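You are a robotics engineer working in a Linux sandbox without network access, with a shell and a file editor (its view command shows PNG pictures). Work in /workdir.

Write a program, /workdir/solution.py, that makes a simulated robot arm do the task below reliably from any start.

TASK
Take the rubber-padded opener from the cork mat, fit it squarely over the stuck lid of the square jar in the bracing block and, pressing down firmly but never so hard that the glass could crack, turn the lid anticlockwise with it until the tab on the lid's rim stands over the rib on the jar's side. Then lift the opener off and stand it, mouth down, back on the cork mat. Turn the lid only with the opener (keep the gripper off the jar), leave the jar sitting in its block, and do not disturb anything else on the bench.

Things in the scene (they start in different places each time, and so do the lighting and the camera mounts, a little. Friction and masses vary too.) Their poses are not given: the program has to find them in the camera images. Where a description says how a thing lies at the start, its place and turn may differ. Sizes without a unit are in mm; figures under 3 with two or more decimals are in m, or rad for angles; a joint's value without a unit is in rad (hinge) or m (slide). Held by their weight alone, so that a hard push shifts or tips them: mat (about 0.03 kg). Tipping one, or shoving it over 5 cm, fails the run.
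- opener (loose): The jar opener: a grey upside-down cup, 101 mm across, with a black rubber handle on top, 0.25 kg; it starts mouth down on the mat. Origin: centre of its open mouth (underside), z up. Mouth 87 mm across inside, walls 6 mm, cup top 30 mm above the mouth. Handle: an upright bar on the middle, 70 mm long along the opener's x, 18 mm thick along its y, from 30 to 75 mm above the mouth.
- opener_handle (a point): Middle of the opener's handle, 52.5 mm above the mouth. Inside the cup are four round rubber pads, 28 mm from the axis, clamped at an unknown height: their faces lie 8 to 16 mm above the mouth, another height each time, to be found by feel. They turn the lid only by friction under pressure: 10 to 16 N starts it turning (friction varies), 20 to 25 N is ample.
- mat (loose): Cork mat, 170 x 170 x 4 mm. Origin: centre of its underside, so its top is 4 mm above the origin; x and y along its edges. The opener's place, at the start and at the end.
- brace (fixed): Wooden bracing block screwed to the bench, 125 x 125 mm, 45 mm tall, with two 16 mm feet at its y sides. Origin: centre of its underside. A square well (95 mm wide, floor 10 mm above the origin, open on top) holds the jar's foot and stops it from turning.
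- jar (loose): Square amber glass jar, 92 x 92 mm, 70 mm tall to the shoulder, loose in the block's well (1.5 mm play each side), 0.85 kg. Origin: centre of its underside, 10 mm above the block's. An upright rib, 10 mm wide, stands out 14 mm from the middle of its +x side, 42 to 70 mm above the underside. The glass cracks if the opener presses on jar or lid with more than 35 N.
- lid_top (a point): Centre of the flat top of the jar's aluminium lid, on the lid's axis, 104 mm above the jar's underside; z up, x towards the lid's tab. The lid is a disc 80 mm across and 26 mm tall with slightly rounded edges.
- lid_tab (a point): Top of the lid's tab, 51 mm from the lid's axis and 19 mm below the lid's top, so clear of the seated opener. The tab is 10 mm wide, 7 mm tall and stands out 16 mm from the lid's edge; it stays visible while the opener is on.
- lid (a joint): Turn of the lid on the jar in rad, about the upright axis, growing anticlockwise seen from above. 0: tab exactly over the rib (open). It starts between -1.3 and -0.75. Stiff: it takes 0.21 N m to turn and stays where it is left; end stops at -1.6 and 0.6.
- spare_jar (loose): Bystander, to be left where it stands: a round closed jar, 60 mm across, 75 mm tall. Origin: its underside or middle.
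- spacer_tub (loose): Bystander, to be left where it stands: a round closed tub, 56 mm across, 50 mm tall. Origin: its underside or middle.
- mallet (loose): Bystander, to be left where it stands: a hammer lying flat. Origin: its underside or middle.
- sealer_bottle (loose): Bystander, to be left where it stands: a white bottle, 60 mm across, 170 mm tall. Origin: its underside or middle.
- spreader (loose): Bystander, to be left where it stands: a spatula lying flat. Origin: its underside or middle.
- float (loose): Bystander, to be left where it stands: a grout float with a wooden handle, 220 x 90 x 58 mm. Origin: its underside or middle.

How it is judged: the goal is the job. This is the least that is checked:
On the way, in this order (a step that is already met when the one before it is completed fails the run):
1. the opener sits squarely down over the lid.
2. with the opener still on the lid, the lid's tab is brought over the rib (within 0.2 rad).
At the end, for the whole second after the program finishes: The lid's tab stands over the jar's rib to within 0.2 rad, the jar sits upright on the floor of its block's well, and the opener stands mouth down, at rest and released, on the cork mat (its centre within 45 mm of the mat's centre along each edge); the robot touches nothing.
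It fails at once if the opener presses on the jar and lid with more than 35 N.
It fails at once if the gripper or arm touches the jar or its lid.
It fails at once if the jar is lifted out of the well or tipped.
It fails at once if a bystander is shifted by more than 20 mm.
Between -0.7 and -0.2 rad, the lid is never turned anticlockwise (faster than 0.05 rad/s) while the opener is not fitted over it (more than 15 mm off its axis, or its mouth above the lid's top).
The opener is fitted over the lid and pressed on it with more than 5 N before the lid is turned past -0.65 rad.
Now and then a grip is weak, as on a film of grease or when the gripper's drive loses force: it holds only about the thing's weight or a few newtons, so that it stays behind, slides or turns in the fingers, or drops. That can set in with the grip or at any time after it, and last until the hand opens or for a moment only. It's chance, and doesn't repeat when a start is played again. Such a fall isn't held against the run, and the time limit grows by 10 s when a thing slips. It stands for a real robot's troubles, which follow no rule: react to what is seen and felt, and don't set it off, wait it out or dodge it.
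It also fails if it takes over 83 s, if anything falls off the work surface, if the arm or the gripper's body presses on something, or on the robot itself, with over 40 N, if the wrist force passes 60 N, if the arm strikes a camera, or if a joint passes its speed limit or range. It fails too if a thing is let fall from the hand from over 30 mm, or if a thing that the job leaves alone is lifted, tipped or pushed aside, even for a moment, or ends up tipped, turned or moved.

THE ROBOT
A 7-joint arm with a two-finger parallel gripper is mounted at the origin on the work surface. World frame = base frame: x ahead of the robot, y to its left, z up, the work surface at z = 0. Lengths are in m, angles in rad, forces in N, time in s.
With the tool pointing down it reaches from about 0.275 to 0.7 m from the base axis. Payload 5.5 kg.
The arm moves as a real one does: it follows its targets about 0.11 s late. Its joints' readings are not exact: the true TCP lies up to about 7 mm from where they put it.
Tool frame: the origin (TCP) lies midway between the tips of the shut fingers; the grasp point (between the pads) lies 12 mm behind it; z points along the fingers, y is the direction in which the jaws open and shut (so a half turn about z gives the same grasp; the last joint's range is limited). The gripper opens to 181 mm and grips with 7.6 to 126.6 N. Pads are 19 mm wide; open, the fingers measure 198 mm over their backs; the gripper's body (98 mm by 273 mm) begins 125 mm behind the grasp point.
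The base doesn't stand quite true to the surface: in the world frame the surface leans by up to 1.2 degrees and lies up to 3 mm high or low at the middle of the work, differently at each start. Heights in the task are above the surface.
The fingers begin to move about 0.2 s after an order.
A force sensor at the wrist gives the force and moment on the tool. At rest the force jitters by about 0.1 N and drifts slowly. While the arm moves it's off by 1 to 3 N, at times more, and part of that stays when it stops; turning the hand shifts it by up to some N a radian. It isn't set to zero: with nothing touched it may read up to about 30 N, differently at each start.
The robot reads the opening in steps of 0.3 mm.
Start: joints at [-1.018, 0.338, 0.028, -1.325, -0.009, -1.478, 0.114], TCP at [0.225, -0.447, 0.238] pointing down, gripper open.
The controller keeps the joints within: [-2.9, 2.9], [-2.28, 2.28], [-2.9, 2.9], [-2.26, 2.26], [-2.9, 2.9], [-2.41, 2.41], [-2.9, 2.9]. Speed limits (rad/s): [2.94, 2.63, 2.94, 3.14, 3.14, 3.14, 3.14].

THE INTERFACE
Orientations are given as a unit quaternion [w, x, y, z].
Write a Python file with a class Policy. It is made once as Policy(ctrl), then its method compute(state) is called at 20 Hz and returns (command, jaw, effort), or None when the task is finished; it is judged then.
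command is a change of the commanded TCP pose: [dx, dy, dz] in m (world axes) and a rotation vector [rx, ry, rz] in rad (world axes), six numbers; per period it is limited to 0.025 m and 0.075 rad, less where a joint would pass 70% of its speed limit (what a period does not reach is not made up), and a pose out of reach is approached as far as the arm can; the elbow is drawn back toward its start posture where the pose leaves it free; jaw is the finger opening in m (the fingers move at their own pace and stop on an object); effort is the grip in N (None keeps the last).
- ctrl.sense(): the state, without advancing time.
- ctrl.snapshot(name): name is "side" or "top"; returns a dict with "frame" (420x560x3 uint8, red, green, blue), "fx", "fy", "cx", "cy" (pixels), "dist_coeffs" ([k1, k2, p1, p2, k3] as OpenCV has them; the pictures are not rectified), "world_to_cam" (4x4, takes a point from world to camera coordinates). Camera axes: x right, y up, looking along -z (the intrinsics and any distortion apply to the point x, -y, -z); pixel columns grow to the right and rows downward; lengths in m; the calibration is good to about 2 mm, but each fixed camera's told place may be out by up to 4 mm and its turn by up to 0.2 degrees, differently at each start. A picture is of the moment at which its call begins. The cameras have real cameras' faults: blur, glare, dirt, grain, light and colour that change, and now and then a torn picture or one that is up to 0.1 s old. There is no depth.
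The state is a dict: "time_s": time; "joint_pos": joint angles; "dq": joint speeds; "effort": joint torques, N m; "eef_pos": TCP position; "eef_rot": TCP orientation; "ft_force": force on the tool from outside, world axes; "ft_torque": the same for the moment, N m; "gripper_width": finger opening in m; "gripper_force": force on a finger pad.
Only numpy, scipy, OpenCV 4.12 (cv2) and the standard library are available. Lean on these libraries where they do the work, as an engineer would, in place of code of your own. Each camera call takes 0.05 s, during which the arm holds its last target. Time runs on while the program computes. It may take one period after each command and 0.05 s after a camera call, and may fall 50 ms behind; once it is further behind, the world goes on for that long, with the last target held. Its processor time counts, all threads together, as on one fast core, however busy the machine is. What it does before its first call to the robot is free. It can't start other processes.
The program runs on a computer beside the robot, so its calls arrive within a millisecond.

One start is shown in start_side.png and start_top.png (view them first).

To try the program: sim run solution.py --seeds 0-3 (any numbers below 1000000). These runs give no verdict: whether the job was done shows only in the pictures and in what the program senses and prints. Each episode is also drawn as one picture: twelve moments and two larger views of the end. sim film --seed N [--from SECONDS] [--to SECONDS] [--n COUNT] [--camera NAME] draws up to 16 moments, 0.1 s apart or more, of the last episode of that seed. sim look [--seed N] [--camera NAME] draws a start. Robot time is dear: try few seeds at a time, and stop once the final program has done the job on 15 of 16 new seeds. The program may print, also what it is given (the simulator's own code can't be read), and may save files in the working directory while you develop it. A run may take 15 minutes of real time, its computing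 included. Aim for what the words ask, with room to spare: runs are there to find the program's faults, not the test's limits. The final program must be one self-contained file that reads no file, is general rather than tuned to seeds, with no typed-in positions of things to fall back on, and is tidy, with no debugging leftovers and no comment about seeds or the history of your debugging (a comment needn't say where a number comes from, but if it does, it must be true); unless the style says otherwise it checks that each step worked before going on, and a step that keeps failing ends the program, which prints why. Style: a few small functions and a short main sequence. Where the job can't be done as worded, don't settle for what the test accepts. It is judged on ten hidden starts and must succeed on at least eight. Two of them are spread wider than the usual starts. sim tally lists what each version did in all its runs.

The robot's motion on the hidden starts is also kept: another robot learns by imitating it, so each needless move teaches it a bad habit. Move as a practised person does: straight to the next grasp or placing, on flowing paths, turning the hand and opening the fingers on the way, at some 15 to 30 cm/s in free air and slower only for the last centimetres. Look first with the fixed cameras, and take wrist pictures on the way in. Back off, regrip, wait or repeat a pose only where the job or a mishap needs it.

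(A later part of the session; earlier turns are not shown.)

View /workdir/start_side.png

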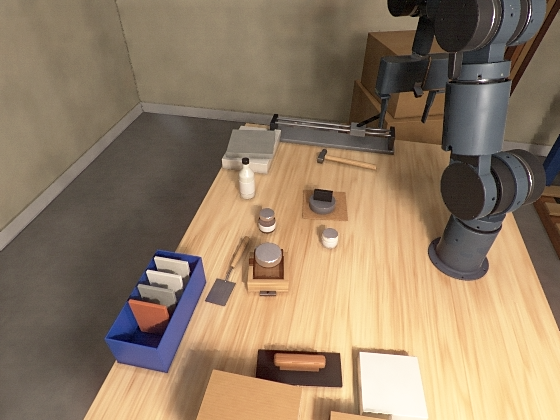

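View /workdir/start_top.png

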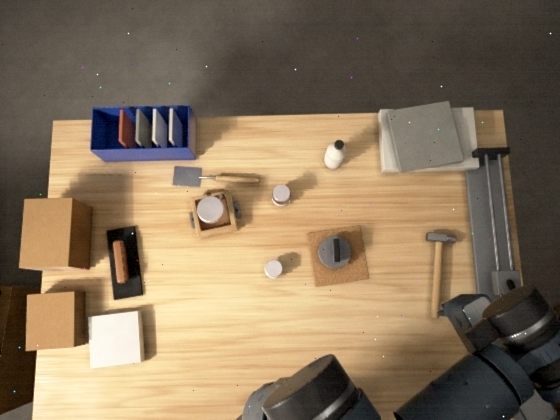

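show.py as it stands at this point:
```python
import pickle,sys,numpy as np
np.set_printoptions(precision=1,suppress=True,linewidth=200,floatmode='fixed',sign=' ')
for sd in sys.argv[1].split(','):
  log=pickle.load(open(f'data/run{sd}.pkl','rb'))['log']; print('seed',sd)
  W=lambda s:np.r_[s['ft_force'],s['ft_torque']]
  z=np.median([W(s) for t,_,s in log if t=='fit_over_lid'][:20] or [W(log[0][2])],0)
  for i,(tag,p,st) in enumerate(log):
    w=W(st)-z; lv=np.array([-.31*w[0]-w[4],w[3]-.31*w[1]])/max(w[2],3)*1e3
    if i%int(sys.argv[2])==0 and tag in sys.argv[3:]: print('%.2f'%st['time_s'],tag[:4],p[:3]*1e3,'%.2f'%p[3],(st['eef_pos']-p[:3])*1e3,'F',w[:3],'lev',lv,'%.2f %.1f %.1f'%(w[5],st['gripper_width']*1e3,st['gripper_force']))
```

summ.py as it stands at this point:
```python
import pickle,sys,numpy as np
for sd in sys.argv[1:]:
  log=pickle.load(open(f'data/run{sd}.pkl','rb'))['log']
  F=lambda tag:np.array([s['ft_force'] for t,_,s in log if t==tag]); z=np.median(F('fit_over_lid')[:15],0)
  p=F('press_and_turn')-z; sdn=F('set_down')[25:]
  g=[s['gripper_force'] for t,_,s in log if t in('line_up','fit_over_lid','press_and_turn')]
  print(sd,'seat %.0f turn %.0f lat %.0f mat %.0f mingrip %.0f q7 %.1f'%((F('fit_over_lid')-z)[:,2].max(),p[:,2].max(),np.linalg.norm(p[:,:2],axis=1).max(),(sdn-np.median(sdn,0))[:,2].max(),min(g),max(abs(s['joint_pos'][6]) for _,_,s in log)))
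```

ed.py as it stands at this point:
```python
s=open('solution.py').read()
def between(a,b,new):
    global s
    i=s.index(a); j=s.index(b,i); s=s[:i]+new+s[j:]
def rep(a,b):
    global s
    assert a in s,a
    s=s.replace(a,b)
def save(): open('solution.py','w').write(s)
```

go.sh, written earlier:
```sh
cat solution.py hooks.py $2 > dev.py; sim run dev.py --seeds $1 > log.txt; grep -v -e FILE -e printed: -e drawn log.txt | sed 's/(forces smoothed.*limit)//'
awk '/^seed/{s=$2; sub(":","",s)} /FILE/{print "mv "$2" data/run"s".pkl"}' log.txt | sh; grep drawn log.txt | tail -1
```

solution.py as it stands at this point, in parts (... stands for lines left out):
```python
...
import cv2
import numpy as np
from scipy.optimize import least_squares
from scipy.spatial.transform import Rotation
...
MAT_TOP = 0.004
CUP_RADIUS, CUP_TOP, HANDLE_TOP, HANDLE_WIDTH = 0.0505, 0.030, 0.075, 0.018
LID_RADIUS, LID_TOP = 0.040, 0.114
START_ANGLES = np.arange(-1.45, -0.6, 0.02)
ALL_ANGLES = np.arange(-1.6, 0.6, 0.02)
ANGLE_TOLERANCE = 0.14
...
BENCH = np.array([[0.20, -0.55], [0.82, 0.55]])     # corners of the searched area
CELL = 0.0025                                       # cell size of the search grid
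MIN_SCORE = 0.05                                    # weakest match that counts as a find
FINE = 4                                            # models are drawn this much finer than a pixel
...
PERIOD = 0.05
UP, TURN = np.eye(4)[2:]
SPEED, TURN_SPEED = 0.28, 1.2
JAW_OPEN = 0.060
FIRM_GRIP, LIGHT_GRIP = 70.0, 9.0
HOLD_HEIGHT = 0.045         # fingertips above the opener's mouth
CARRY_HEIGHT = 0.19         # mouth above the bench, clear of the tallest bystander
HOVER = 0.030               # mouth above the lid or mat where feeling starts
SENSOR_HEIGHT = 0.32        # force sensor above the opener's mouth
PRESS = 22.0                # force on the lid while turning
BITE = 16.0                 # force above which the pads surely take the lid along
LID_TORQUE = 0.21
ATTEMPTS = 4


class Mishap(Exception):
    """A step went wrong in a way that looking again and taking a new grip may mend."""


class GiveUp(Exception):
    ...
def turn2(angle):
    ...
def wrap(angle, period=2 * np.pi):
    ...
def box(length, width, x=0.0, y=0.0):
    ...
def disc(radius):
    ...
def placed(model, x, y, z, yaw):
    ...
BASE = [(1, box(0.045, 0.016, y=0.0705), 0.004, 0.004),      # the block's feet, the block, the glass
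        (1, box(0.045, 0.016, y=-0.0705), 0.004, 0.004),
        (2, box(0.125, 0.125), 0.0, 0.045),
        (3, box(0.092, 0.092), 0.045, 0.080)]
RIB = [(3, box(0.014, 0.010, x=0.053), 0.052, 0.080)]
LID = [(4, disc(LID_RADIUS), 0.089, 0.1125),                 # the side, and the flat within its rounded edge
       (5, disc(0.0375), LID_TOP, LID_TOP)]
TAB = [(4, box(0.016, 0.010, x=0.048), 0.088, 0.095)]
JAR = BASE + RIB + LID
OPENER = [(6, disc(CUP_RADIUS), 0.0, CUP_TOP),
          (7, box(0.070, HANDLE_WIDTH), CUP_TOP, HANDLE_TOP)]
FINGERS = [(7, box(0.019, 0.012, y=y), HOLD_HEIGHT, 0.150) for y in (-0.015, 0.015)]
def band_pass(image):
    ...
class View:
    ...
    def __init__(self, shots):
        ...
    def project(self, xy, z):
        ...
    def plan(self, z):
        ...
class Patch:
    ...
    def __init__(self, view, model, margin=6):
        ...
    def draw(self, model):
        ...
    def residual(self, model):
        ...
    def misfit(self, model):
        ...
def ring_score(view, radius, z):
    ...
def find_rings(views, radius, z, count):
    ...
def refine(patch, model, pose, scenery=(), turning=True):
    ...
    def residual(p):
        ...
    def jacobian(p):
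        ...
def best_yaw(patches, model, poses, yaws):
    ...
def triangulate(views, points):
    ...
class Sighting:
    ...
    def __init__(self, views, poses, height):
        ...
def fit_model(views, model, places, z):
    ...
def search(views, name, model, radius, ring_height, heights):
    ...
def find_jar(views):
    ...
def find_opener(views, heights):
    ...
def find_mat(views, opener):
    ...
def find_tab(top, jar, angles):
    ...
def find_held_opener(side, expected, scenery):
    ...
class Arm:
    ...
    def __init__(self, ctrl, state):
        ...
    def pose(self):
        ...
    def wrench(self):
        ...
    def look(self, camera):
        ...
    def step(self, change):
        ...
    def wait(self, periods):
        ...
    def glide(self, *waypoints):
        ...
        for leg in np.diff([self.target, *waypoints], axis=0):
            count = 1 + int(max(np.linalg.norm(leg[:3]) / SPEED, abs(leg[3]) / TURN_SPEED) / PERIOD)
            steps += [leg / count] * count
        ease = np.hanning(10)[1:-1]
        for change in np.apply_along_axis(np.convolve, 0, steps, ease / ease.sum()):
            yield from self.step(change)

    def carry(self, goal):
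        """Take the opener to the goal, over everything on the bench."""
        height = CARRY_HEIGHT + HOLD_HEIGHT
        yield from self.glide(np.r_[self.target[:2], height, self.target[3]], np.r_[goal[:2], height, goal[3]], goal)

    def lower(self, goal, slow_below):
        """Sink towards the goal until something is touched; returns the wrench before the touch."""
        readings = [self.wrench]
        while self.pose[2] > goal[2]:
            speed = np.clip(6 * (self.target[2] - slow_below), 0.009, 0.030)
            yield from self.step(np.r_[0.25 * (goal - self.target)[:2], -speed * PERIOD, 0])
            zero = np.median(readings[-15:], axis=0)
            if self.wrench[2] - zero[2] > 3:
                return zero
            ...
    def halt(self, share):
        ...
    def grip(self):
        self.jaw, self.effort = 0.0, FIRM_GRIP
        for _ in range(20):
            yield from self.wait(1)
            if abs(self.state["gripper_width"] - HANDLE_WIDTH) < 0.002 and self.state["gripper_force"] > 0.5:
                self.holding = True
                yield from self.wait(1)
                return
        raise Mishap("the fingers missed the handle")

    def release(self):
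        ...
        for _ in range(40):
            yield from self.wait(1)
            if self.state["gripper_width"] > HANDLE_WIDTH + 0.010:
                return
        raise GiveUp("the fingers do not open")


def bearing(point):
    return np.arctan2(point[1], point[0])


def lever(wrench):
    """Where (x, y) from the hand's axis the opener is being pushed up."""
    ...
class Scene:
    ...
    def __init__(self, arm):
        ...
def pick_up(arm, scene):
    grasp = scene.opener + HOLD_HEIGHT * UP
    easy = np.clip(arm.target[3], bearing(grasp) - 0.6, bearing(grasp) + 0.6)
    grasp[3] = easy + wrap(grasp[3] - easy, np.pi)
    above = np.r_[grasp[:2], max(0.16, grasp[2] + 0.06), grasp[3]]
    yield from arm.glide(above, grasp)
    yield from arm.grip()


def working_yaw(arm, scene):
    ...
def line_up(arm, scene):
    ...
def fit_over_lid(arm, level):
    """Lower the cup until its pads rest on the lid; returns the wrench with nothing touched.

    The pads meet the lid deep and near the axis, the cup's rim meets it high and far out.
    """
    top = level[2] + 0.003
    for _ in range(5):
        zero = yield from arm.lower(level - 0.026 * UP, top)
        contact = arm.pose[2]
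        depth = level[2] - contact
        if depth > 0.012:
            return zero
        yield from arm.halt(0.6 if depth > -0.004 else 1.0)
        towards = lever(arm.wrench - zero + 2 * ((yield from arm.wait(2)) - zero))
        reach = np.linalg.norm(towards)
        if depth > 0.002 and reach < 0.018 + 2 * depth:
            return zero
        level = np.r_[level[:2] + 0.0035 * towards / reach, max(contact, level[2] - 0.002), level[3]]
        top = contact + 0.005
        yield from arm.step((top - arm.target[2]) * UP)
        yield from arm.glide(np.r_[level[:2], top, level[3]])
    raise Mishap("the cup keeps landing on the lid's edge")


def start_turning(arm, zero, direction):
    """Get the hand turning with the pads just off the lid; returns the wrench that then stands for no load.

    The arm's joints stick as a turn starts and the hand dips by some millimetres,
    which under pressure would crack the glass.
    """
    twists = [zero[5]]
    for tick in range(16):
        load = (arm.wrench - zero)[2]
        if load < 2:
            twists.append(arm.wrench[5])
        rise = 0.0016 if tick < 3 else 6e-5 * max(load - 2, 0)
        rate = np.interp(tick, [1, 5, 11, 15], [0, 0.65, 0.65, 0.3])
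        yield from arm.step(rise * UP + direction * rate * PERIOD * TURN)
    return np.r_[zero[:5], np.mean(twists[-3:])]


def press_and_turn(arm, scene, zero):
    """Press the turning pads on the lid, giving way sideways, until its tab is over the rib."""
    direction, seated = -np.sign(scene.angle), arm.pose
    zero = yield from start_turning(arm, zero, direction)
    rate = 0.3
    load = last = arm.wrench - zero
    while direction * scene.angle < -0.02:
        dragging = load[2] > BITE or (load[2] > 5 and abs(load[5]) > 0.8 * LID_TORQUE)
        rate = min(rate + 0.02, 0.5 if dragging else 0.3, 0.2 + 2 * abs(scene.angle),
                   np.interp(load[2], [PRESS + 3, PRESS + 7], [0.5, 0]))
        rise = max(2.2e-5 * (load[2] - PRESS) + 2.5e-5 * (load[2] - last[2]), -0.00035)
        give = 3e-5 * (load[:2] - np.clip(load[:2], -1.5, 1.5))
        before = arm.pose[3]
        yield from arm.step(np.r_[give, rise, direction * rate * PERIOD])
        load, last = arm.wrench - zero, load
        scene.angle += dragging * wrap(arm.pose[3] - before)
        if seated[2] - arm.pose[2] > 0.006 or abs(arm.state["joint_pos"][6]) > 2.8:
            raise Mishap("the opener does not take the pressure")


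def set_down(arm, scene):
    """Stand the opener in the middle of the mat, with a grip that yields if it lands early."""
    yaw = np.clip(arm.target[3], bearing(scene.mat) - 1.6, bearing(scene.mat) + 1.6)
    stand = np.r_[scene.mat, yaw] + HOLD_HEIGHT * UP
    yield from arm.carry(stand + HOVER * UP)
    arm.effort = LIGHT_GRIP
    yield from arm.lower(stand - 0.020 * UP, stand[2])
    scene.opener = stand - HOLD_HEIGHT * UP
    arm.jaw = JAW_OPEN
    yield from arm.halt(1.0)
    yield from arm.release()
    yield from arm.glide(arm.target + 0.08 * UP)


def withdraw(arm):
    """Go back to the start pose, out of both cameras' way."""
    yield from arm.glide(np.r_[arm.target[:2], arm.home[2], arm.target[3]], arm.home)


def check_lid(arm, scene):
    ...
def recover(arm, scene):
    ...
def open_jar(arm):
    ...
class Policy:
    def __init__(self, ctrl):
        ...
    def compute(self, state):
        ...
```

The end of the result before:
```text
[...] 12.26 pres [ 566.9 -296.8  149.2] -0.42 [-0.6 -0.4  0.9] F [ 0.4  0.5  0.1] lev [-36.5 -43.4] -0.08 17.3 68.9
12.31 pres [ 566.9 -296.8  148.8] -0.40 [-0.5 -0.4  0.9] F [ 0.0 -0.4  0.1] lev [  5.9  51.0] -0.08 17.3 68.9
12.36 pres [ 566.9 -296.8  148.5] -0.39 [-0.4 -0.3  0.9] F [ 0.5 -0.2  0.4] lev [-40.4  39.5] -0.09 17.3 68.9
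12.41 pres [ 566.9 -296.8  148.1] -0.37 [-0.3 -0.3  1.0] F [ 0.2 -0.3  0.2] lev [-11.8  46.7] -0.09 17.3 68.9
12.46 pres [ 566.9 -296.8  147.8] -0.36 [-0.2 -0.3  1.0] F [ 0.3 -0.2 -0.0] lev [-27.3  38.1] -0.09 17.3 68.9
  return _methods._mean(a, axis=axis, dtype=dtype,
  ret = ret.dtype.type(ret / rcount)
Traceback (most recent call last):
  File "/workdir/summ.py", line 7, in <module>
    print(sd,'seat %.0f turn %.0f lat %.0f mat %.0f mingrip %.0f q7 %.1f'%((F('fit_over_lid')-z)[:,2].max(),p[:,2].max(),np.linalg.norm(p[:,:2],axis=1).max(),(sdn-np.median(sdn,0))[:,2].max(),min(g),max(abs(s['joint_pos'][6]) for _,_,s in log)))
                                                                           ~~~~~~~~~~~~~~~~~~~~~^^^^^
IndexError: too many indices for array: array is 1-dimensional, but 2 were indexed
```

```bash
cd /workdir; python3 show.py 3 1 pick_up line_up | tail -24; python3 summ.py 4 5; python3 show.py 5 1 set_down | tail -36 | head -22;  python3 show.py 1,2,5 1 pick_up line_up | awk '/seed/{print;n=0} /line/{n++} n>0&&n<8'
```

```text
2.62 pick [ 569.3 -295.2  139.6] -2.33 [-12.1  -6.0  19.6] F [ 2.5  0.5  0.1] lev [-215.5  -21.8] -0.02 59.8 0.0
2.67 pick [ 570.8 -294.6  128.1] -2.34 [-7.9 -3.0 22.9] F [-0.1  1.8 -1.9] lev [ -17.1 -127.2] -0.02 59.8 0.0
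2.73 pick [ 571.1 -294.4  115.7] -2.34 [-1.7 -1.9 26.8] F [ 2.1  0.2  1.1] lev [-176.2  -13.1] -0.01 59.8 0.0
2.77 pick [ 571.1 -294.4  103.0] -2.34 [ 2.8 -1.3 29.6] F [ 2.1 -0.8  1.3] lev [-170.8   81.0] -0.02 59.8 0.0
2.83 pick [ 571.1 -294.4   90.3] -2.34 [ 4.3 -0.5 30.7] F [ 0.7  0.2  0.6] lev [-59.2 -22.6] -0.01 59.8 0.0
2.88 pick [ 571.1 -294.4   78.0] -2.34 [  4.4   0.1  30.9] F [ 0.3 -0.7 -0.8] lev [-34.8  87.6] -0.02 59.8 0.0
2.92 pick [ 571.1 -294.4   66.8] -2.34 [ 4.0 -0.1 29.9] F [-0.1 -0.2 -1.0] lev [  5.7  30.8] -0.01 59.8 0.0
2.98 pick [ 571.1 -294.4   57.7] -2.34 [ 3.5 -0.6 27.2] F [ 0.1 -0.8 -1.2] lev [-18.1  82.3] -0.02 59.8 0.0
3.02 pick [ 571.1 -294.4   51.4] -2.34 [ 2.9 -1.0 22.6] F [-0.2 -1.0 -1.0] lev [   6.5  100.4] -0.01 59.8 0.0
3.08 pick [ 571.1 -294.4   47.8] -2.34 [ 2.4 -0.9 16.8] F [-1.5 -1.3 -1.4] lev [ 138.0  124.9] -0.01 59.8 0.0
3.12 pick [ 571.1 -294.4   46.3] -2.34 [ 1.9 -0.5 11.1] F [-0.8  0.2 -2.2] lev [ 77.7 -18.5] -0.01 59.8 0.0
3.17 pick [ 571.1 -294.4   46.0] -2.34 [ 1.6 -0.2  6.7] F [-0.2  0.5 -1.9] lev [ 10.2 -43.9] -0.02 59.8 0.0
3.23 pick [ 571.1 -294.4   46.0] -2.34 [ 1.4 -0.0  4.1] F [ 0.1 -0.6 -1.1] lev [-16.4  68.4] -0.01 59.8 0.0
3.27 pick [ 571.1 -294.4   46.0] -2.34 [ 1.4 -0.0  3.1] F [-0.1 -0.2 -0.9] lev [-2.7 21.4] -0.01 59.8 0.0
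3.33 pick [ 571.1 -294.4   46.0] -2.34 [ 1.4 -0.0  2.8] F [ 0.2  0.3 -0.5] lev [-22.0  -1.0] -0.01 59.8 0.0
3.38 pick [ 571.1 -294.4   46.0] -2.34 [ 1.0 -0.6  2.6] F [-0.1 -0.7 -0.3] lev [-0.8 66.8] -0.01 59.8 0.0
3.42 pick [ 571.1 -294.4   46.0] -2.34 [ 0.5 -1.1  2.4] F [-0.6 -0.8 -0.3] lev [ 39.0  67.6] -0.01 55.3 0.0
3.48 pick [ 571.1 -294.4   46.0] -2.34 [ 0.4 -0.8  2.0] F [ 0.0 -0.2 -0.2] lev [-10.3  23.8] -0.02 46.4 0.0
3.52 pick [ 571.1 -294.4   46.0] -2.34 [ 0.5 -0.2  1.5] F [-0.0 -0.3 -0.4] lev [-4.2 38.2] -0.01 36.3 0.0
3.58 pick [ 571.1 -294.4   46.0] -2.34 [ 0.5  0.4  1.0] F [-4.9  2.1  0.2] lev [250.0 -82.4] -0.02 25.8 0.8
3.62 pick [ 571.1 -294.4   46.0] -2.34 [ 0.6  0.6  0.7] F [-0.4  0.8 11.7] lev [ 2.0  4.7] 0.04 17.3 69.6
3.67 pick [ 571.1 -294.4   46.0] -2.34 [ 0.6  0.5  0.6] F [-7.0  7.1 29.8] lev [ 8.4 -5.4] 0.09 17.3 69.6
3.73 line [ 571.1 -294.4   46.3] -2.34 [ 0.7  0.5  0.2] F [-12.0  11.9  40.7] lev [10.5 -9.7] 0.10 17.3 69.6
3.77 line [ 571.1 -294.4   47.9] -2.34 [ 0.7  0.4 -1.4] F [-16.4  15.2  49.3] lev [11.6 -9.8] 0.10 17.3 69.6
4 seat 11 turn 23 lat 8 mat 21 mingrip 69 q7 1.4
5 seat 10 turn 23 lat 5 mat 13 mingrip 70 q7 1.5
18.23 set_ [ 537.2 -271.8   65.6] 1.10 [ 1.7 -1.9  6.2] F [-0.2 -0.7  0.5] lev [  59.6  107.8] 0.74 18.0 8.9
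18.27 set_ [ 537.2 -271.8   64.1] 1.10 [ 1.6 -1.6  6.1] F [ 1.3 -1.2  2.3] lev [   8.9  104.2] 0.75 18.0 9.1
18.32 set_ [ 537.2 -271.8   62.6] 1.10 [ 1.2 -1.3  5.6] F [-0.4 -0.4  0.2] lev [ 76.6  73.4] 0.73 18.0 9.0
18.38 set_ [ 537.2 -271.8   61.1] 1.10 [ 0.9 -1.0  5.0] F [-0.3 -0.1  0.1] lev [ 61.4  58.4] 0.73 18.0 9.0
18.43 set_ [ 537.2 -271.8   59.6] 1.10 [ 0.6 -0.8  4.5] F [ 0.2 -0.6  0.1] lev [  22.3  105.7] 0.73 18.0 9.0
18.48 set_ [ 537.2 -271.8   58.1] 1.10 [ 0.4 -0.6  4.1] F [ 0.5 -0.9 -0.1] lev [-12.2 137.6] 0.73 18.0 9.0
18.52 set_ [ 537.2 -271.8   56.6] 1.10 [ 0.2 -0.5  3.8] F [ 0.5 -0.8 -0.4] lev [ -3.5 118.6] 0.74 18.0 9.0
18.57 set_ [ 537.2 -271.8   55.1] 1.10 [ 0.1 -0.4  3.6] F [ 0.3 -0.5 -0.1] lev [  9.9  92.5] 0.73 18.0 9.0
18.62 set_ [ 537.2 -271.8   53.6] 1.10 [ 0.1 -0.3  3.6] F [-0.4 -0.3 -0.0] lev [ 81.4  72.2] 0.74 18.0 9.0
18.68 set_ [ 537.2 -271.8   52.1] 1.10 [ 0.0 -0.3  3.5] F [-0.1 -0.4 -0.0] lev [ 51.4  78.5] 0.73 18.0 9.0
18.73 set_ [ 537.2 -271.8   50.6] 1.10 [ 0.0 -0.2  3.5] F [ 0.1 -0.7  0.1] lev [  36.3  106.9] 0.73 18.0 9.0
18.77 set_ [ 537.2 -271.8   49.1] 1.10 [-0.0 -0.1  3.6] F [ 0.4 -0.7  0.2] lev [   5.9  108.6] 0.74 18.0 9.0
18.82 set_ [ 537.2 -271.8   47.6] 1.10 [-0.0 -0.1  3.6] F [-0.0 -0.5  0.1] lev [ 48.3  89.0] 0.74 18.0 9.0
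18.88 set_ [ 537.2 -271.8   46.1] 1.10 [-0.1 -0.0  3.5] F [-0.3 -0.5  0.3] lev [ 77.3  90.1] 0.73 18.0 9.0
18.93 set_ [ 537.2 -271.8   44.8] 1.10 [-0.1  0.1  3.4] F [ 0.1 -0.2 -0.1] lev [ 34.0  59.9] 0.73 18.0 9.0
18.98 set_ [ 537.2 -271.8   43.8] 1.10 [-0.1  0.1  2.8] F [ 0.1 -0.5 -0.2] lev [ 31.6  88.7] 0.74 18.0 9.0
19.02 set_ [ 537.2 -271.8   43.2] 1.10 [-0.2  0.1  2.3] F [-0.4 -2.3  5.1] lev [ 24.0  95.5] 0.75 18.0 9.0
19.07 set_ [ 537.2 -271.8   45.4] 1.10 [-0.0 -0.1 -0.8] F [ 2.0 -2.6  8.2] lev [-2.0 64.8] 0.73 18.0 9.0
19.12 set_ [ 537.2 -271.8   45.4] 1.10 [ 0.0 -0.2 -0.9] F [-0.7 -2.2  9.5] lev [-0.4 55.9] 0.71 18.0 9.1
19.18 set_ [ 537.2 -271.8   45.4] 1.10 [ 0.2 -0.1 -0.9] F [-2.7 -2.4 12.4] lev [  6.2  37.9] 0.70 18.0 9.1
19.23 set_ [ 537.2 -271.8   45.4] 1.10 [ 0.4  0.1 -0.9] F [-3.1 -3.2 13.4] lev [  9.7  37.0] 0.70 18.0 9.1
19.27 set_ [ 537.2 -271.8   45.4] 1.10 [ 0.7  0.4 -1.0] F [-0.1 -1.4  3.7] lev [  46.5  119.6] 0.74 22.9 0.0
seed 1
3.65 line [ 541.4 -285.4   53.7] 0.47 [-1.0  0.3 -0.5] F [-0.0  0.1  1.2] lev [-68.8  49.2] -0.01 17.3 69.9
3.70 line [ 541.4 -285.4   55.3] 0.47 [-0.7  0.2 -2.0] F [ 0.1 -0.1 -0.6] lev [-37.4  40.5] -0.02 17.3 69.9
3.75 line [ 541.4 -285.4   59.3] 0.47 [ 0.0  0.0 -5.5] F [ 0.4  0.2 -1.3] lev [-78.7   6.4] -0.02 17.3 69.9
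3.80 line [ 541.4 -285.4   66.3] 0.47 [  0.9  -0.2 -11.2] F [ 2.0 -0.4 -1.2] lev [-139.2   41.1] -0.01 17.3 69.9
3.85 line [ 541.4 -285.4   76.3] 0.47 [ -0.3   0.4 -18.8] F [ 0.7  0.1 -3.0] lev [-70.7   0.4] -0.03 17.3 69.9
3.90 line [ 541.4 -285.4   88.6] 0.47 [ -1.8   1.0 -26.1] F [-0.8  0.1 -3.2] lev [ 58.5  11.4] -0.03 17.3 69.9
3.95 line [ 541.4 -285.4  102.2] 0.47 [ -2.4   1.1 -31.2] F [-0.7 -0.0 -4.5] lev [ 78.8  39.0] -0.03 17.3 69.9
seed 2
5.36 line [ 590.5  350.3   48.4] -0.71 [-0.8 -0.7 -0.3] F [-0.4 -0.1  0.5] lev [14.1 -5.2] -0.00 17.3 69.6
5.41 line [ 590.5  350.3   49.9] -0.71 [-0.6 -0.6 -1.8] F [-0.4  0.3 -0.2] lev [ 30.1 -47.3] 0.00 17.3 69.6
5.46 line [ 590.5  350.3   53.7] -0.71 [-0.1 -0.2 -5.2] F [-0.6 -0.3 -1.1] lev [ 40.4   4.5] -0.00 17.3 69.6
5.51 line [ 590.5  350.3   60.4] -0.71 [  0.7   0.6 -10.5] F [ 0.2  1.0 -1.0] lev [ 30.2 -61.0] -0.00 17.3 69.6
5.56 line [ 590.5  350.3   70.0] -0.71 [ -0.1  -0.1 -17.6] F [-0.4  0.9 -1.3] lev [ 62.7 -85.9] -0.01 17.3 69.6
5.61 line [ 590.5  350.3   81.7] -0.71 [ -1.5  -1.1 -24.8] F [-1.0  0.9 -2.5] lev [ 71.3 -81.2] -0.00 17.3 69.6
5.66 line [ 590.5  350.3   94.8] -0.71 [ -1.7  -2.3 -30.0] F [-0.9  0.6 -3.3] lev [ 64.7 -39.0] 0.00 17.3 69.6
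seed 5
3.66 line [ 533.4 -249.7   42.0] -0.53 [-0.4 -0.2  0.6] F [  5.1   0.1  34.4] lev [ 5.3  9.7] -0.01 17.3 70.0
3.71 line [ 533.4 -249.7   43.6] -0.53 [-0.4 -0.2 -1.0] F [ 8.7 -2.5 25.2] lev [-0.7 18.0] -0.02 17.3 70.0
3.76 line [ 533.4 -249.7   47.5] -0.53 [-0.5 -0.1 -4.8] F [ 2.1 -1.8  8.8] lev [ 19.1  43.0] 0.00 17.3 70.0
3.81 line [ 533.4 -249.7   54.4] -0.53 [ -1.0   0.3 -11.3] F [ 0.8 -0.2 -1.2] lev [-28.2   8.9] 0.06 17.3 69.9
3.86 line [ 533.4 -249.7   64.3] -0.53 [ -3.3   1.3 -19.7] F [-0.1 -0.0 -3.1] lev [-1.7 13.3] 0.07 17.3 69.9
3.91 line [ 533.4 -249.7   76.5] -0.53 [ -5.1   2.0 -27.4] F [-0.5  0.9 -3.8] lev [ 43.2 -59.8] 0.07 17.3 69.9
3.96 line [ 533.4 -249.7   90.0] -0.53 [ -5.6   1.8 -32.6] F [ 0.1  0.3 -2.6] lev [  3.8 -13.7] 0.07 17.3 69.9
```

```bash
cd /workdir; python3 - <<'E'
from ed import *
rep("        self.jaw, self.effort = 0.0, FIRM_GRIP\n",'        """Close lightly on the handle, so that the settling arm cannot force the opener into what it stands on."""\n        self.jaw, self.effort = 0.0, LIGHT_GRIP\n')
between("    def carry","    def lower",'''    def carry(self, goal):
        """Take the opener to the goal over everything on the bench, gripping firmly once it is off the ground."""
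        height, clear = CARRY_HEIGHT + HOLD_HEIGHT, self.pose[2] + 0.001
        for command in self.glide(at_height(self.target, height), at_height(goal, height), goal):
            yield command
            if self.pose[2] > clear:
                self.effort = FIRM_GRIP

''')
rep("def bearing(","def at_height(pose, z):\n    return np.r_[pose[:2], z, pose[3]]\n\n\ndef bearing(")
rep("""    above = np.r_[grasp[:2], max(0.16, grasp[2] + 0.06), grasp[3]]
    yield from arm.glide(above, grasp)""","    yield from arm.glide(at_height(grasp, max(0.16, grasp[2] + 0.06)), grasp)")
rep("np.r_[arm.target[:2], arm.home[2], arm.target[3]]","at_height(arm.target, arm.home[2])")
rep("np.r_[level[:2], top, level[3]]","at_height(level, top)")
between("def start_turning","def set_down",'''def press_and_turn(arm, scene, zero):
    """Press the pads on the lid and turn it, giving way sideways, until its tab is over the rib.

    The turn starts slowly and on a little less force: the arm's joints stick until all are
    on the move, and meanwhile the turn drives the hand down.
    """
    direction, seated = -np.sign(scene.angle), arm.pose
    rate, spun, load = 0.0, 0.0, arm.wrench - zero
    last = load
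    for _ in range(200):
        excess = load[2] - np.interp(spun, [0.2, 0.4], [PRESS - 3, PRESS])
        wanted = min(np.interp(spun, [0.2, 0.45], [0.15, 0.5]), 0.2 + 2 * abs(scene.angle))
        wanted *= np.interp(load[2], [BITE - 1, BITE + 1, PRESS + 2, PRESS + 6], [0, 1, 1, 0])
        rate = min(rate + 0.05, wanted)
        rise = max(3.2e-5 * excess + 3e-5 * (load[2] - last[2]), -0.00035)
        give = 3e-5 * (load[:2] - np.clip(load[:2], -1.5, 1.5))
        yield from arm.step(np.r_[give, rise, direction * rate * PERIOD])
        load, last = arm.wrench - zero, load
        before, spun = spun, direction * wrap(arm.pose[3] - seated[3])
        scene.angle += direction * (max(spun, SLACK) - max(before, SLACK))
        if direction * scene.angle >= 0:
            return
        if seated[2] - arm.pose[2] > 0.006:
            raise Mishap("the opener gives way under the pressure")
    raise Mishap("the lid does not turn")


''')
rep("LID_TORQUE = 0.21\n","SLACK = 0.04                # turn of the hand that the jar's play and the rubber take up\n")
save()
E
sh go.sh 0-5; python3 summ.py 0 1 2 3 4 5; python3 show.py 0,1,3 2 press_and_turn | awk '/seed/{n=0} {n++} n<32'
```

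```text
seed 0: ran (23.46 s, 0.96 s of it while the program computed)
  peaks : {'wrist_N': 27.3, 'joint_speed': 0.23}
    find_opener [0.5854 0.2293 0.0071 5.7364]
    find_jar [ 0.5265 -0.2679 -0.0013  5.8103]
    find_tab -0.9699999999999995
    held err [-4.4705  2.9837  3.      0.    ]
    RIM lever [7.2243 1.913 ] [-3.9429  3.1912 43.0929  1.1036  0.9504  0.0068]
    depth 11.6
    find_tab 0.02000000000000135
    [('pick_up', 0.3), ('line_up', 5.0), ('fit_over_lid', 8.3), ('press_and_turn', 11.5), ('set_down', 16.6)]
seed 1: ran (28.49 s, 1.04 s of it while the program computed)
  peaks : {'wrist_N': 40.2, 'joint_speed': 0.23}
    find_opener [ 0.5414 -0.2854  0.0083  0.4693]
    find_jar [0.6122 0.241  0.008  0.4319]
    find_tab -1.0699999999999996
    held err [ 3.1732 -1.6126  0.      0.    ]
    RIM lever [ 24.861  -32.8454] [-2.7816  5.6236 29.9295  0.8165  0.146   0.0339]
    depth 15.3
    find_tab -0.05999999999999872
    [('pick_up', 0.3), ('line_up', 3.6), ('fit_over_lid', 6.9), ('press_and_turn', 11.7), ('set_down', 21.6)]
seed 2: ran (28.85 s, 0.95 s of it while the program computed)
  peaks : {'wrist_N': 29.9, 'joint_speed': 0.31}
    find_opener [0.5905 0.3503 0.003  2.4298]
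    find_jar [ 0.6279 -0.2136 -0.0075  5.8704]
    find_tab -0.9099999999999995
    held err [-0.2898  2.4957  0.      0.    ]
    depth 13.7
    find_tab -0.09999999999999876
    [('pick_up', 0.3), ('line_up', 5.3), ('fit_over_lid', 8.9), ('press_and_turn', 12.2), ('set_down', 21.6)]
seed 3: ran (25.07 s, 1.02 s of it while the program computed)
  peaks : {'wrist_N': 30.49, 'joint_speed': 0.44}
    find_opener [ 0.5711 -0.2944  0.001   0.8014]
    find_jar [ 0.5441  0.2538 -0.002   0.0783]
    find_tab -0.9299999999999995
    held err [ 4.7412 -1.4546 -6.      0.    ]
    depth 12.7
    find_tab 0.02000000000000135
    [('pick_up', 0.3), ('line_up', 3.6), ('fit_over_lid', 7.2), ('press_and_turn', 10.4), ('set_down', 18.0)]
seed 4: ran (22.22 s, 0.97 s of it while the program computed)
  peaks : {'wrist_N': 25.87, 'joint_speed': 0.22}
    find_opener [0.5268 0.1244 0.0011 2.1349]
    find_jar [ 0.5617 -0.2982 -0.0009  5.882 ]
    find_tab -0.7699999999999994
    held err [-6.0476  5.2633  6.      0.    ]
    RIM lever [-5.1783 -2.2042] [-2.9922  2.2149 43.6974  0.6125  1.1838 -0.0063]
    depth 10.5
    find_tab 1.3322676295501878e-15
    [('pick_up', 0.3), ('line_up', 4.5), ('fit_over_lid', 7.6), ('press_and_turn', 10.8), ('set_down', 15.4)]
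seed 5: ran (57.58 s, 1.88 s of it while the program computed)
  peaks : {'wrist_N': 33.48, 'joint_speed': 0.27}
    find_opener [ 0.5334 -0.2497 -0.0034  2.6103]
    find_jar [0.4941 0.2782 0.0052 6.0731]
    find_tab -0.9899999999999995
    held err [ 3.4249 -1.0848  6.      0.    ]
    depth 12.8
    Mishap: the opener gives way under the pressure.
    find_opener [0.4959 0.2783 0.1042 5.625 ]
    held err [-1.9284  1.4323  3.      0.    ]
    depth 15.5
    find_tab -0.23999999999999888
    The tab stands -0.24 rad from the rib.
    held err [-0.9149 -0.1179  9.      0.    ]
    depth 12.4
    find_tab 0.02000000000000135
    [('pick_up', 0.3), ('line_up', 3.6), ('fit_over_lid', 7.0), ('recover', 11.5), ('pick_up', 15.6), ('line_up', 19.8), ('fit_over_lid', 21.0), ('press_and_turn', 24.5), ('set_down', 33.8), ('pick_up', 39.2), ('line_up', 40.8), ('fit_over_lid', 44.3), ('press_and_turn', 47.6), ('set_down', 50.7)]
6 run
seed 5 drawn, picture: /workdir/pics/film_65_5.png
0 seat 14 turn 29 lat 7 mat 8 mingrip 9 q7 1.2
1 seat 10 turn 47 lat 10 mat 7 mingrip 9 q7 1.6
2 seat 8 turn 32 lat 10 mat 8 mingrip 9 q7 1.5
3 seat 8 turn 33 lat 10 mat 8 mingrip 9 q7 2.0
4 seat 15 turn 28 lat 8 mat 15 mingrip 9 q7 1.4
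5 seat 11 turn 36 lat 9 mat 22 mingrip 9 q7 1.5
seed 0
11.55 pres [ 530.7 -267.1  145.1] -0.57 [ 0.3 -0.4  0.6] F [-0.6  1.9 14.5] lev [-1.5 -0.6] 0.01 17.3 70.0
11.65 pres [ 530.7 -267.0  144.8] -0.57 [ 0.3 -0.5  0.9] F [-0.7  2.1 14.5] lev [ 2.6  0.2] 0.01 17.3 70.0
11.75 pres [ 530.7 -267.0  144.5] -0.57 [ 0.3 -0.5  1.2] F [-0.6  1.8 14.4] lev [ 0.3  5.9] 0.01 17.3 70.0
11.85 pres [ 530.7 -267.0  144.3] -0.57 [ 0.4 -0.6  1.4] F [-1.9  2.3 16.2] lev [ 2.9  5.1] 0.01 17.3 70.0
11.95 pres [ 530.6 -266.9  144.5] -0.56 [ 0.4 -0.7  0.9] F [-1.1  2.9 25.0] lev [-1.9  2.0] 0.02 17.3 70.0
12.05 pres [ 530.6 -266.8  145.0] -0.55 [ 0.3 -1.0  0.5] F [-0.1  6.0 25.3] lev [ 2.2 -0.4] -0.05 17.3 70.0
12.15 pres [ 530.6 -266.5  145.4] -0.54 [ 0.5 -1.4 -0.0] F [-1.8  5.4 27.3] lev [-3.2  1.3] -0.18 17.3 70.0
12.25 pres [ 530.6 -266.3  146.1] -0.54 [ 0.8 -1.7 -0.7] F [-3.3  5.3 28.6] lev [-0.8 -0.7] -0.23 17.3 70.1
12.35 pres [ 530.5 -266.1  146.7] -0.54 [ 0.9 -1.9 -1.3] F [-3.7  5.3 28.7] lev [-0.4  0.6] -0.23 17.3 70.0
12.45 pres [ 530.3 -265.8  147.3] -0.54 [ 1.1 -2.2 -2.0] F [-3.9  5.2 28.8] lev [ 1.7  1.2] -0.23 17.3 70.0
12.55 pres [ 530.2 -265.6  147.9] -0.54 [ 1.2 -2.4 -2.6] F [-2.8  5.0 28.7] lev [ 1.5  0.0] -0.23 17.3 70.1
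12.65 pres [ 530.1 -265.4  148.6] -0.54 [ 1.0 -2.5 -3.2] F [-0.3  4.2 28.6] lev [ 0.3  0.4] -0.23 17.3 70.1
12.75 pres [ 530.1 -265.3  149.0] -0.54 [ 0.8 -2.5 -3.4] F [  1.2   3.3  19.6] lev [ 4.8  2.2] -0.22 17.3 70.1
12.85 pres [ 530.1 -265.2  148.6] -0.53 [ 0.8 -2.4 -3.0] F [-0.0  0.7 15.8] lev [ 3.6 -3.4] -0.22 17.3 70.0
12.95 pres [ 530.1 -265.2  148.3] -0.53 [ 1.0 -2.3 -2.6] F [-1.7 -0.0 14.3] lev [ 2.6  6.5] -0.22 17.3 70.0
13.05 pres [ 530.1 -265.2  148.0] -0.53 [ 1.1 -2.3 -2.4] F [-1.6  0.5 14.9] lev [-0.1  5.9] -0.22 17.3 70.0
13.15 pres [ 530.1 -265.2  147.9] -0.52 [ 0.9 -2.3 -2.4] F [ 1.0 -0.2 21.9] lev [-2.4  4.3] -0.21 17.3 70.0
13.25 pres [ 530.1 -265.2  148.3] -0.51 [ 0.9 -2.3 -2.8] F [  0.9   0.0  21.9] lev [-0.3  2.9] -0.22 17.3 70.0
13.35 pres [ 530.1 -265.2  148.1] -0.50 [ 1.0 -2.3 -2.4] F [-0.3  0.6 16.6] lev [-1.2  5.7] -0.22 17.3 70.0
13.45 pres [ 530.1 -265.2  148.1] -0.49 [ 0.9 -2.2 -2.5] F [  0.6   0.6  19.6] lev [ 6.4 -1.9] -0.22 17.3 70.0
13.55 pres [ 530.1 -265.2  148.1] -0.47 [ 0.9 -2.1 -2.5] F [  1.0   0.9  18.4] lev [ 4.5 -1.0] -0.22 17.3 70.0
13.65 pres [ 530.1 -265.2  148.0] -0.46 [ 0.9 -2.0 -2.5] F [  1.2   0.7  18.8] lev [ 5.0  2.9] -0.23 17.3 70.0
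13.75 pres [ 530.1 -265.2  148.1] -0.44 [ 0.9 -2.0 -2.5] F [  1.5   0.9  19.1] lev [ 4.3  2.5] -0.23 17.3 70.0
13.85 pres [ 530.1 -265.2  148.1] -0.43 [ 0.9 -1.9 -2.5] F [  1.5   1.1  19.1] lev [ 4.5  2.6] -0.23 17.3 70.0
13.95 pres [ 530.1 -265.2  148.1] -0.41 [ 0.9 -1.8 -2.5] F [  1.1   1.3  19.1] lev [ 11.8   2.0] -0.24 17.3 70.0
14.05 pres [ 530.1 -265.2  148.1] -0.40 [ 0.9 -1.8 -2.5] F [  1.4   1.7  19.0] lev [ 8.4 -1.9] -0.24 17.3 70.0
14.15 pres [ 530.1 -265.2  148.1] -0.38 [ 0.9 -1.7 -2.5] F [  1.6   2.0  19.0] lev [ 7.0 -4.5] -0.23 17.3 70.0
14.25 pres [ 530.1 -265.1  148.1] -0.37 [ 0.9 -1.7 -2.5] F [  1.8   1.6  19.0] lev [ 5.5  3.8] -0.24 17.3 70.0
14.35 pres [ 530.2 -265.1  148.1] -0.35 [ 0.9 -1.6 -2.5] F [  1.9   1.7  19.0] lev [ 4.9  4.7] -0.25 17.3 70.1
14.45 pres [ 530.2 -265.1  148.1] -0.34 [ 0.9 -1.5 -2.5] F [  1.7   1.9  19.0] lev [ 7.5  5.1] -0.25 17.3 70.1
seed 1
11.84 pres [ 611.3  239.2  149.1] 0.98 [ 0.4 -0.3  1.6] F [-2.4 -0.1 17.2] lev [-7.8  9.9] 0.00 17.3 70.0
11.94 pres [ 611.3  239.2  149.2] 0.98 [ 0.5 -0.3  1.5] F [-2.7  0.1 18.4] lev [-8.4  7.3] -0.02 17.3 70.0
12.04 pres [ 611.2  239.2  149.2] 1.00 [ 0.5 -0.3  1.4] F [-2.3  0.3 21.4] lev [-12.2   6.5] -0.17 17.3 70.0
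12.14 pres [ 611.1  239.2  149.6] 1.01 [ 0.5 -0.4  0.9] F [-2.3  0.7 25.2] lev [-4.6  2.2] -0.22 17.3 70.0
12.24 pres [ 611.1  239.2  150.1] 1.02 [ 0.6 -0.4  0.5] F [-2.5  0.4 25.6] lev [-4.6  2.8] -0.22 17.3 70.0
12.34 pres [ 611.0  239.2  150.5] 1.03 [ 0.7 -0.4  0.0] F [-2.4 -0.0 25.3] lev [-6.6  5.8] -0.21 17.3 70.0
12.44 pres [ 610.9  239.2  150.9] 1.04 [ 0.7 -0.4 -0.4] F [-2.5 -0.1 25.6] lev [-6.0  5.4] -0.21 17.3 70.0
12.54 pres [ 610.9  239.2  151.3] 1.05 [ 0.8 -0.4 -0.8] F [-2.9 -0.1 25.5] lev [-2.2  2.6] -0.22 17.3 70.0
12.64 pres [ 610.8  239.2  151.8] 1.06 [ 0.9 -0.4 -1.2] F [-2.9 -0.1 25.6] lev [-2.9  2.2] -0.21 17.3 70.0
12.74 pres [ 610.7  239.2  152.2] 1.07 [ 1.0 -0.4 -1.7] F [-3.1 -0.5 25.7] lev [-1.7  4.8] -0.21 17.3 70.0
12.84 pres [ 610.6  239.2  152.6] 1.07 [ 1.1 -0.4 -2.1] F [-2.8 -0.3 25.4] lev [-6.2  0.8] -0.22 17.3 70.0
12.94 pres [ 610.5  239.2  153.0] 1.08 [ 0.9 -0.5 -2.5] F [-0.5  0.5 24.9] lev [-7.0  1.3] -0.20 17.3 70.0
13.04 pres [ 610.5  239.2  153.4] 1.10 [ 0.8 -0.6 -2.8] F [  0.7   0.8  24.7] lev [-2.8  2.7] -0.20 17.3 70.0
13.14 pres [ 610.6  239.2  153.8] 1.11 [ 0.5 -0.3 -3.2] F [ 4.1 -2.7 26.0] lev [-1.9 -1.9] -0.22 17.3 70.0
13.24 pres [ 610.7  239.2  154.3] 1.11 [-0.1  0.1 -3.8] F [ 5.2 -2.5 27.6] lev [-2.9  1.2] -0.18 17.3 69.9
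13.34 pres [ 611.0  239.1  154.9] 1.12 [-0.6  0.1 -4.4] F [ 8.4 -2.1 27.3] lev [-2.6 -0.5] -0.20 17.3 70.0
13.44 pres [ 611.4  239.1  155.3] 1.12 [-1.3  0.0 -4.6] F [ 8.6 -1.0 15.9] lev [ 3.7  5.1] -0.15 17.3 70.0
13.54 pres [ 611.8  239.1  154.6] 1.12 [-2.2 -0.3 -3.5] F [ 3.6  1.5  4.7] lev [ 3.8  3.2] -0.01 17.3 69.9
13.64 pres [ 611.9  239.1  153.9] 1.12 [-2.7  0.1 -2.4] F [ 3.0 -0.4 -0.5] lev [ -0.6 -40.5] -0.01 17.3 69.9
13.74 pres [ 611.9  239.1  153.2] 1.12 [-2.4  0.7 -1.0] F [ 0.9 -0.2  0.1] lev [-38.7 -11.9] 0.01 17.3 69.9
13.84 pres [ 611.9  239.1  152.5] 1.12 [-1.9  1.1  0.1] F [ 0.1  0.5 -0.4] lev [-12.3 -39.6] 0.01 17.3 69.9
13.94 pres [ 611.9  239.1  151.8] 1.12 [-1.7  0.8  0.9] F [ 0.1  0.2 -0.4] lev [ -8.5 -26.1] 0.01 17.3 69.9
14.04 pres [ 611.9  239.1  151.1] 1.12 [-1.7  0.6  1.5] F [ 0.2  0.0  0.0] lev [-11.7 -10.1] 0.02 17.3 69.9
14.14 pres [ 611.9  239.1  150.4] 1.12 [-1.3  0.9  1.5] F [-0.1  0.2 -0.0] lev [ 11.0 -29.9] 0.01 17.3 69.9
14.24 pres [ 611.9  239.1  149.7] 1.12 [-0.2  1.5  1.6] F [-0.9  0.5  1.6] lev [-18.6 -55.1] 0.03 17.3 69.9
14.34 pres [ 611.9  239.1  149.0] 1.12 [ 0.9  0.6  2.1] F [-2.1  1.8  3.7] lev [-4.3 -7.0] 0.00 17.3 70.0
14.44 pres [ 611.9  239.1  148.3] 1.12 [ 2.4 -0.7  2.8] F [-2.1  1.9  3.3] lev [-8.8 -4.4] -0.00 17.3 70.0
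14.54 pres [ 611.8  239.1  147.6] 1.12 [ 3.5 -1.6  3.4] F [-1.9  2.1  6.5] lev [-28.7  -3.5] 0.01 17.3 70.0
14.64 pres [ 611.8  239.2  147.6] 1.13 [ 3.6 -2.0  2.9] F [-2.8  3.8 25.7] lev [-6.4  1.0] 0.03 17.3 70.1
14.74 pres [ 611.7  239.3  148.3] 1.13 [ 3.7 -2.2  2.2] F [-2.9  4.2 25.7] lev [-5.5  3.9] -0.05 17.3 70.1
seed 3
10.43 pres [ 540.2  250.8  143.4] -1.16 [ 0.2 -0.3  1.6] F [-1.8  1.6 13.9] lev [17.3 -2.1] -0.00 17.3 69.8
10.53 pres [ 540.1  250.8  143.4] -1.16 [ 0.4 -0.3  1.4] F [-2.9  1.8 19.8] lev [12.8 -6.0] -0.01 17.3 69.8
10.62 pres [ 540.0  250.8  143.5] -1.15 [ 0.5 -0.3  1.4] F [-2.4  1.8 18.2] lev [12.4 -4.4] -0.10 17.3 69.8
10.72 pres [ 539.8  250.8  143.3] -1.13 [ 0.7 -0.3  1.5] F [-2.2  1.3 18.1] lev [ 5.2 -4.4] -0.20 17.3 69.8
10.82 pres [ 539.7  250.8  143.4] -1.12 [ 0.8 -0.3  1.2] F [-1.7  1.4 28.0] lev [11.1 -3.5] -0.20 17.3 69.9
10.93 pres [ 539.7  250.8  144.2] -1.12 [ 0.9 -0.3  0.4] F [-0.7  1.4 28.7] lev [10.3 -2.8] -0.21 17.3 69.9
11.03 pres [ 539.7  250.8  144.8] -1.12 [ 0.9 -0.3 -0.2] F [-0.1  1.7 27.8] lev [ 9.5 -3.5] -0.21 17.3 69.9
11.12 pres [ 539.7  250.8  145.1] -1.11 [ 0.7 -0.3 -0.5] F [  2.5   3.4  24.7] lev [ 8.7 -6.0] -0.23 17.3 69.9
11.22 pres [ 539.7  250.9  145.4] -1.10 [ 0.6 -0.5 -0.7] F [  1.4   2.6  24.0] lev [11.0 -5.0] -0.20 17.3 69.9
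11.32 pres [ 539.7  250.9  145.6] -1.08 [ 0.7 -0.5 -1.0] F [  2.1   2.3  23.3] lev [12.1 -2.5] -0.23 17.3 69.9
11.43 pres [ 539.7  250.9  145.9] -1.07 [ 0.7 -0.5 -1.2] F [  3.3   2.6  23.3] lev [11.4 -3.2] -0.24 17.3 69.9
11.53 pres [ 539.7  250.9  146.1] -1.05 [ 0.6 -0.5 -1.4] F [  4.5   2.9  23.0] lev [12.2 -4.3] -0.24 17.3 70.0
11.62 pres [ 539.8  250.9  146.3] -1.04 [ 0.5 -0.5 -1.6] F [  5.6   3.3  22.6] lev [12.0 -5.6] -0.26 17.3 70.0
11.72 pres [ 540.0  250.9  146.5] -1.02 [ 0.4 -0.5 -1.8] F [  6.7   3.4  22.6] lev [11.8 -4.3] -0.26 17.3 70.0
11.82 pres [ 540.3  250.9  146.7] -1.01 [ 0.1 -0.5 -2.0] F [  7.8   3.6  22.1] lev [12.7 -2.5] -0.28 17.3 70.0
11.93 pres [ 540.6  250.9  146.8] -0.99 [-0.2 -0.5 -2.1] F [  9.0   4.1  22.1] lev [10.2 -4.3] -0.27 17.3 70.1
12.03 pres [ 541.0  251.0  147.0] -0.98 [-0.5 -0.5 -2.2] F [  9.7   4.1  21.9] lev [13.8 -0.9] -0.28 17.3 70.1
12.12 pres [ 541.4  251.0  146.8] -0.97 [-1.1 -0.3 -1.8] F [  9.2   2.1  12.5] lev [ 23.9 -10.6] -0.26 17.3 70.1
12.22 pres [ 541.8  251.0  146.1] -0.97 [-1.6 -0.2 -1.1] F [  7.3   1.7  11.4] lev [26.8 -7.0] -0.21 17.3 70.0
12.32 pres [ 542.0  251.0  146.0] -0.96 [-1.6 -0.1 -1.2] F [ 4.1 -0.9 23.2] lev [ 7.6 -1.9] -0.21 17.3 69.9
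12.43 pres [ 542.1  250.9  146.4] -0.95 [-1.6 -0.0 -1.7] F [ 3.8 -1.1 21.6] lev [ 12.0   1.6] -0.25 17.3 69.9
12.53 pres [ 542.1  250.9  146.3] -0.94 [-1.6  0.1 -1.5] F [ 4.4 -0.4 18.0] lev [17.9 -2.7] -0.26 17.3 69.9
12.62 pres [ 542.3  250.8  146.1] -0.92 [-1.7  0.1 -1.3] F [ 5.7 -0.3 17.4] lev [ 15.8   1.2] -0.27 17.3 70.0
12.72 pres [ 542.5  250.8  146.0] -0.90 [-1.8  0.0 -1.1] F [  6.4   2.1  17.0] lev [14.3 -9.4] -0.26 17.3 70.0
12.82 pres [ 542.7  250.8  145.7] -0.89 [-1.9 -0.2 -0.8] F [  6.3   5.3  15.7] lev [18.9 -3.5] -0.26 17.3 70.0
12.93 pres [ 542.9  251.0  145.6] -0.89 [-2.0 -0.4 -0.9] F [  5.6   4.7  23.6] lev [13.2 -2.0] -0.25 17.3 70.0
13.03 pres [ 543.0  251.0  146.0] -0.87 [-1.7 -0.3 -1.3] F [  1.3   1.1  26.4] lev [ 5.6 -3.3] -0.22 17.3 69.9
13.12 pres [ 543.0  251.0  146.2] -0.86 [-1.7 -0.3 -1.5] F [  2.1   1.9  21.0] lev [ 17.6   0.3] -0.24 17.3 69.9
13.22 pres [ 543.0  251.0  146.1] -0.83 [-1.7 -0.1 -1.3] F [  3.5   0.7  21.9] lev [16.7 -1.9] -0.25 17.3 69.9
13.32 pres [ 543.1  251.0  146.3] -0.80 [-1.5  0.0 -1.7] F [ 2.6 -0.3 25.7] lev [11.5 -2.5] -0.24 17.3 69.9
```

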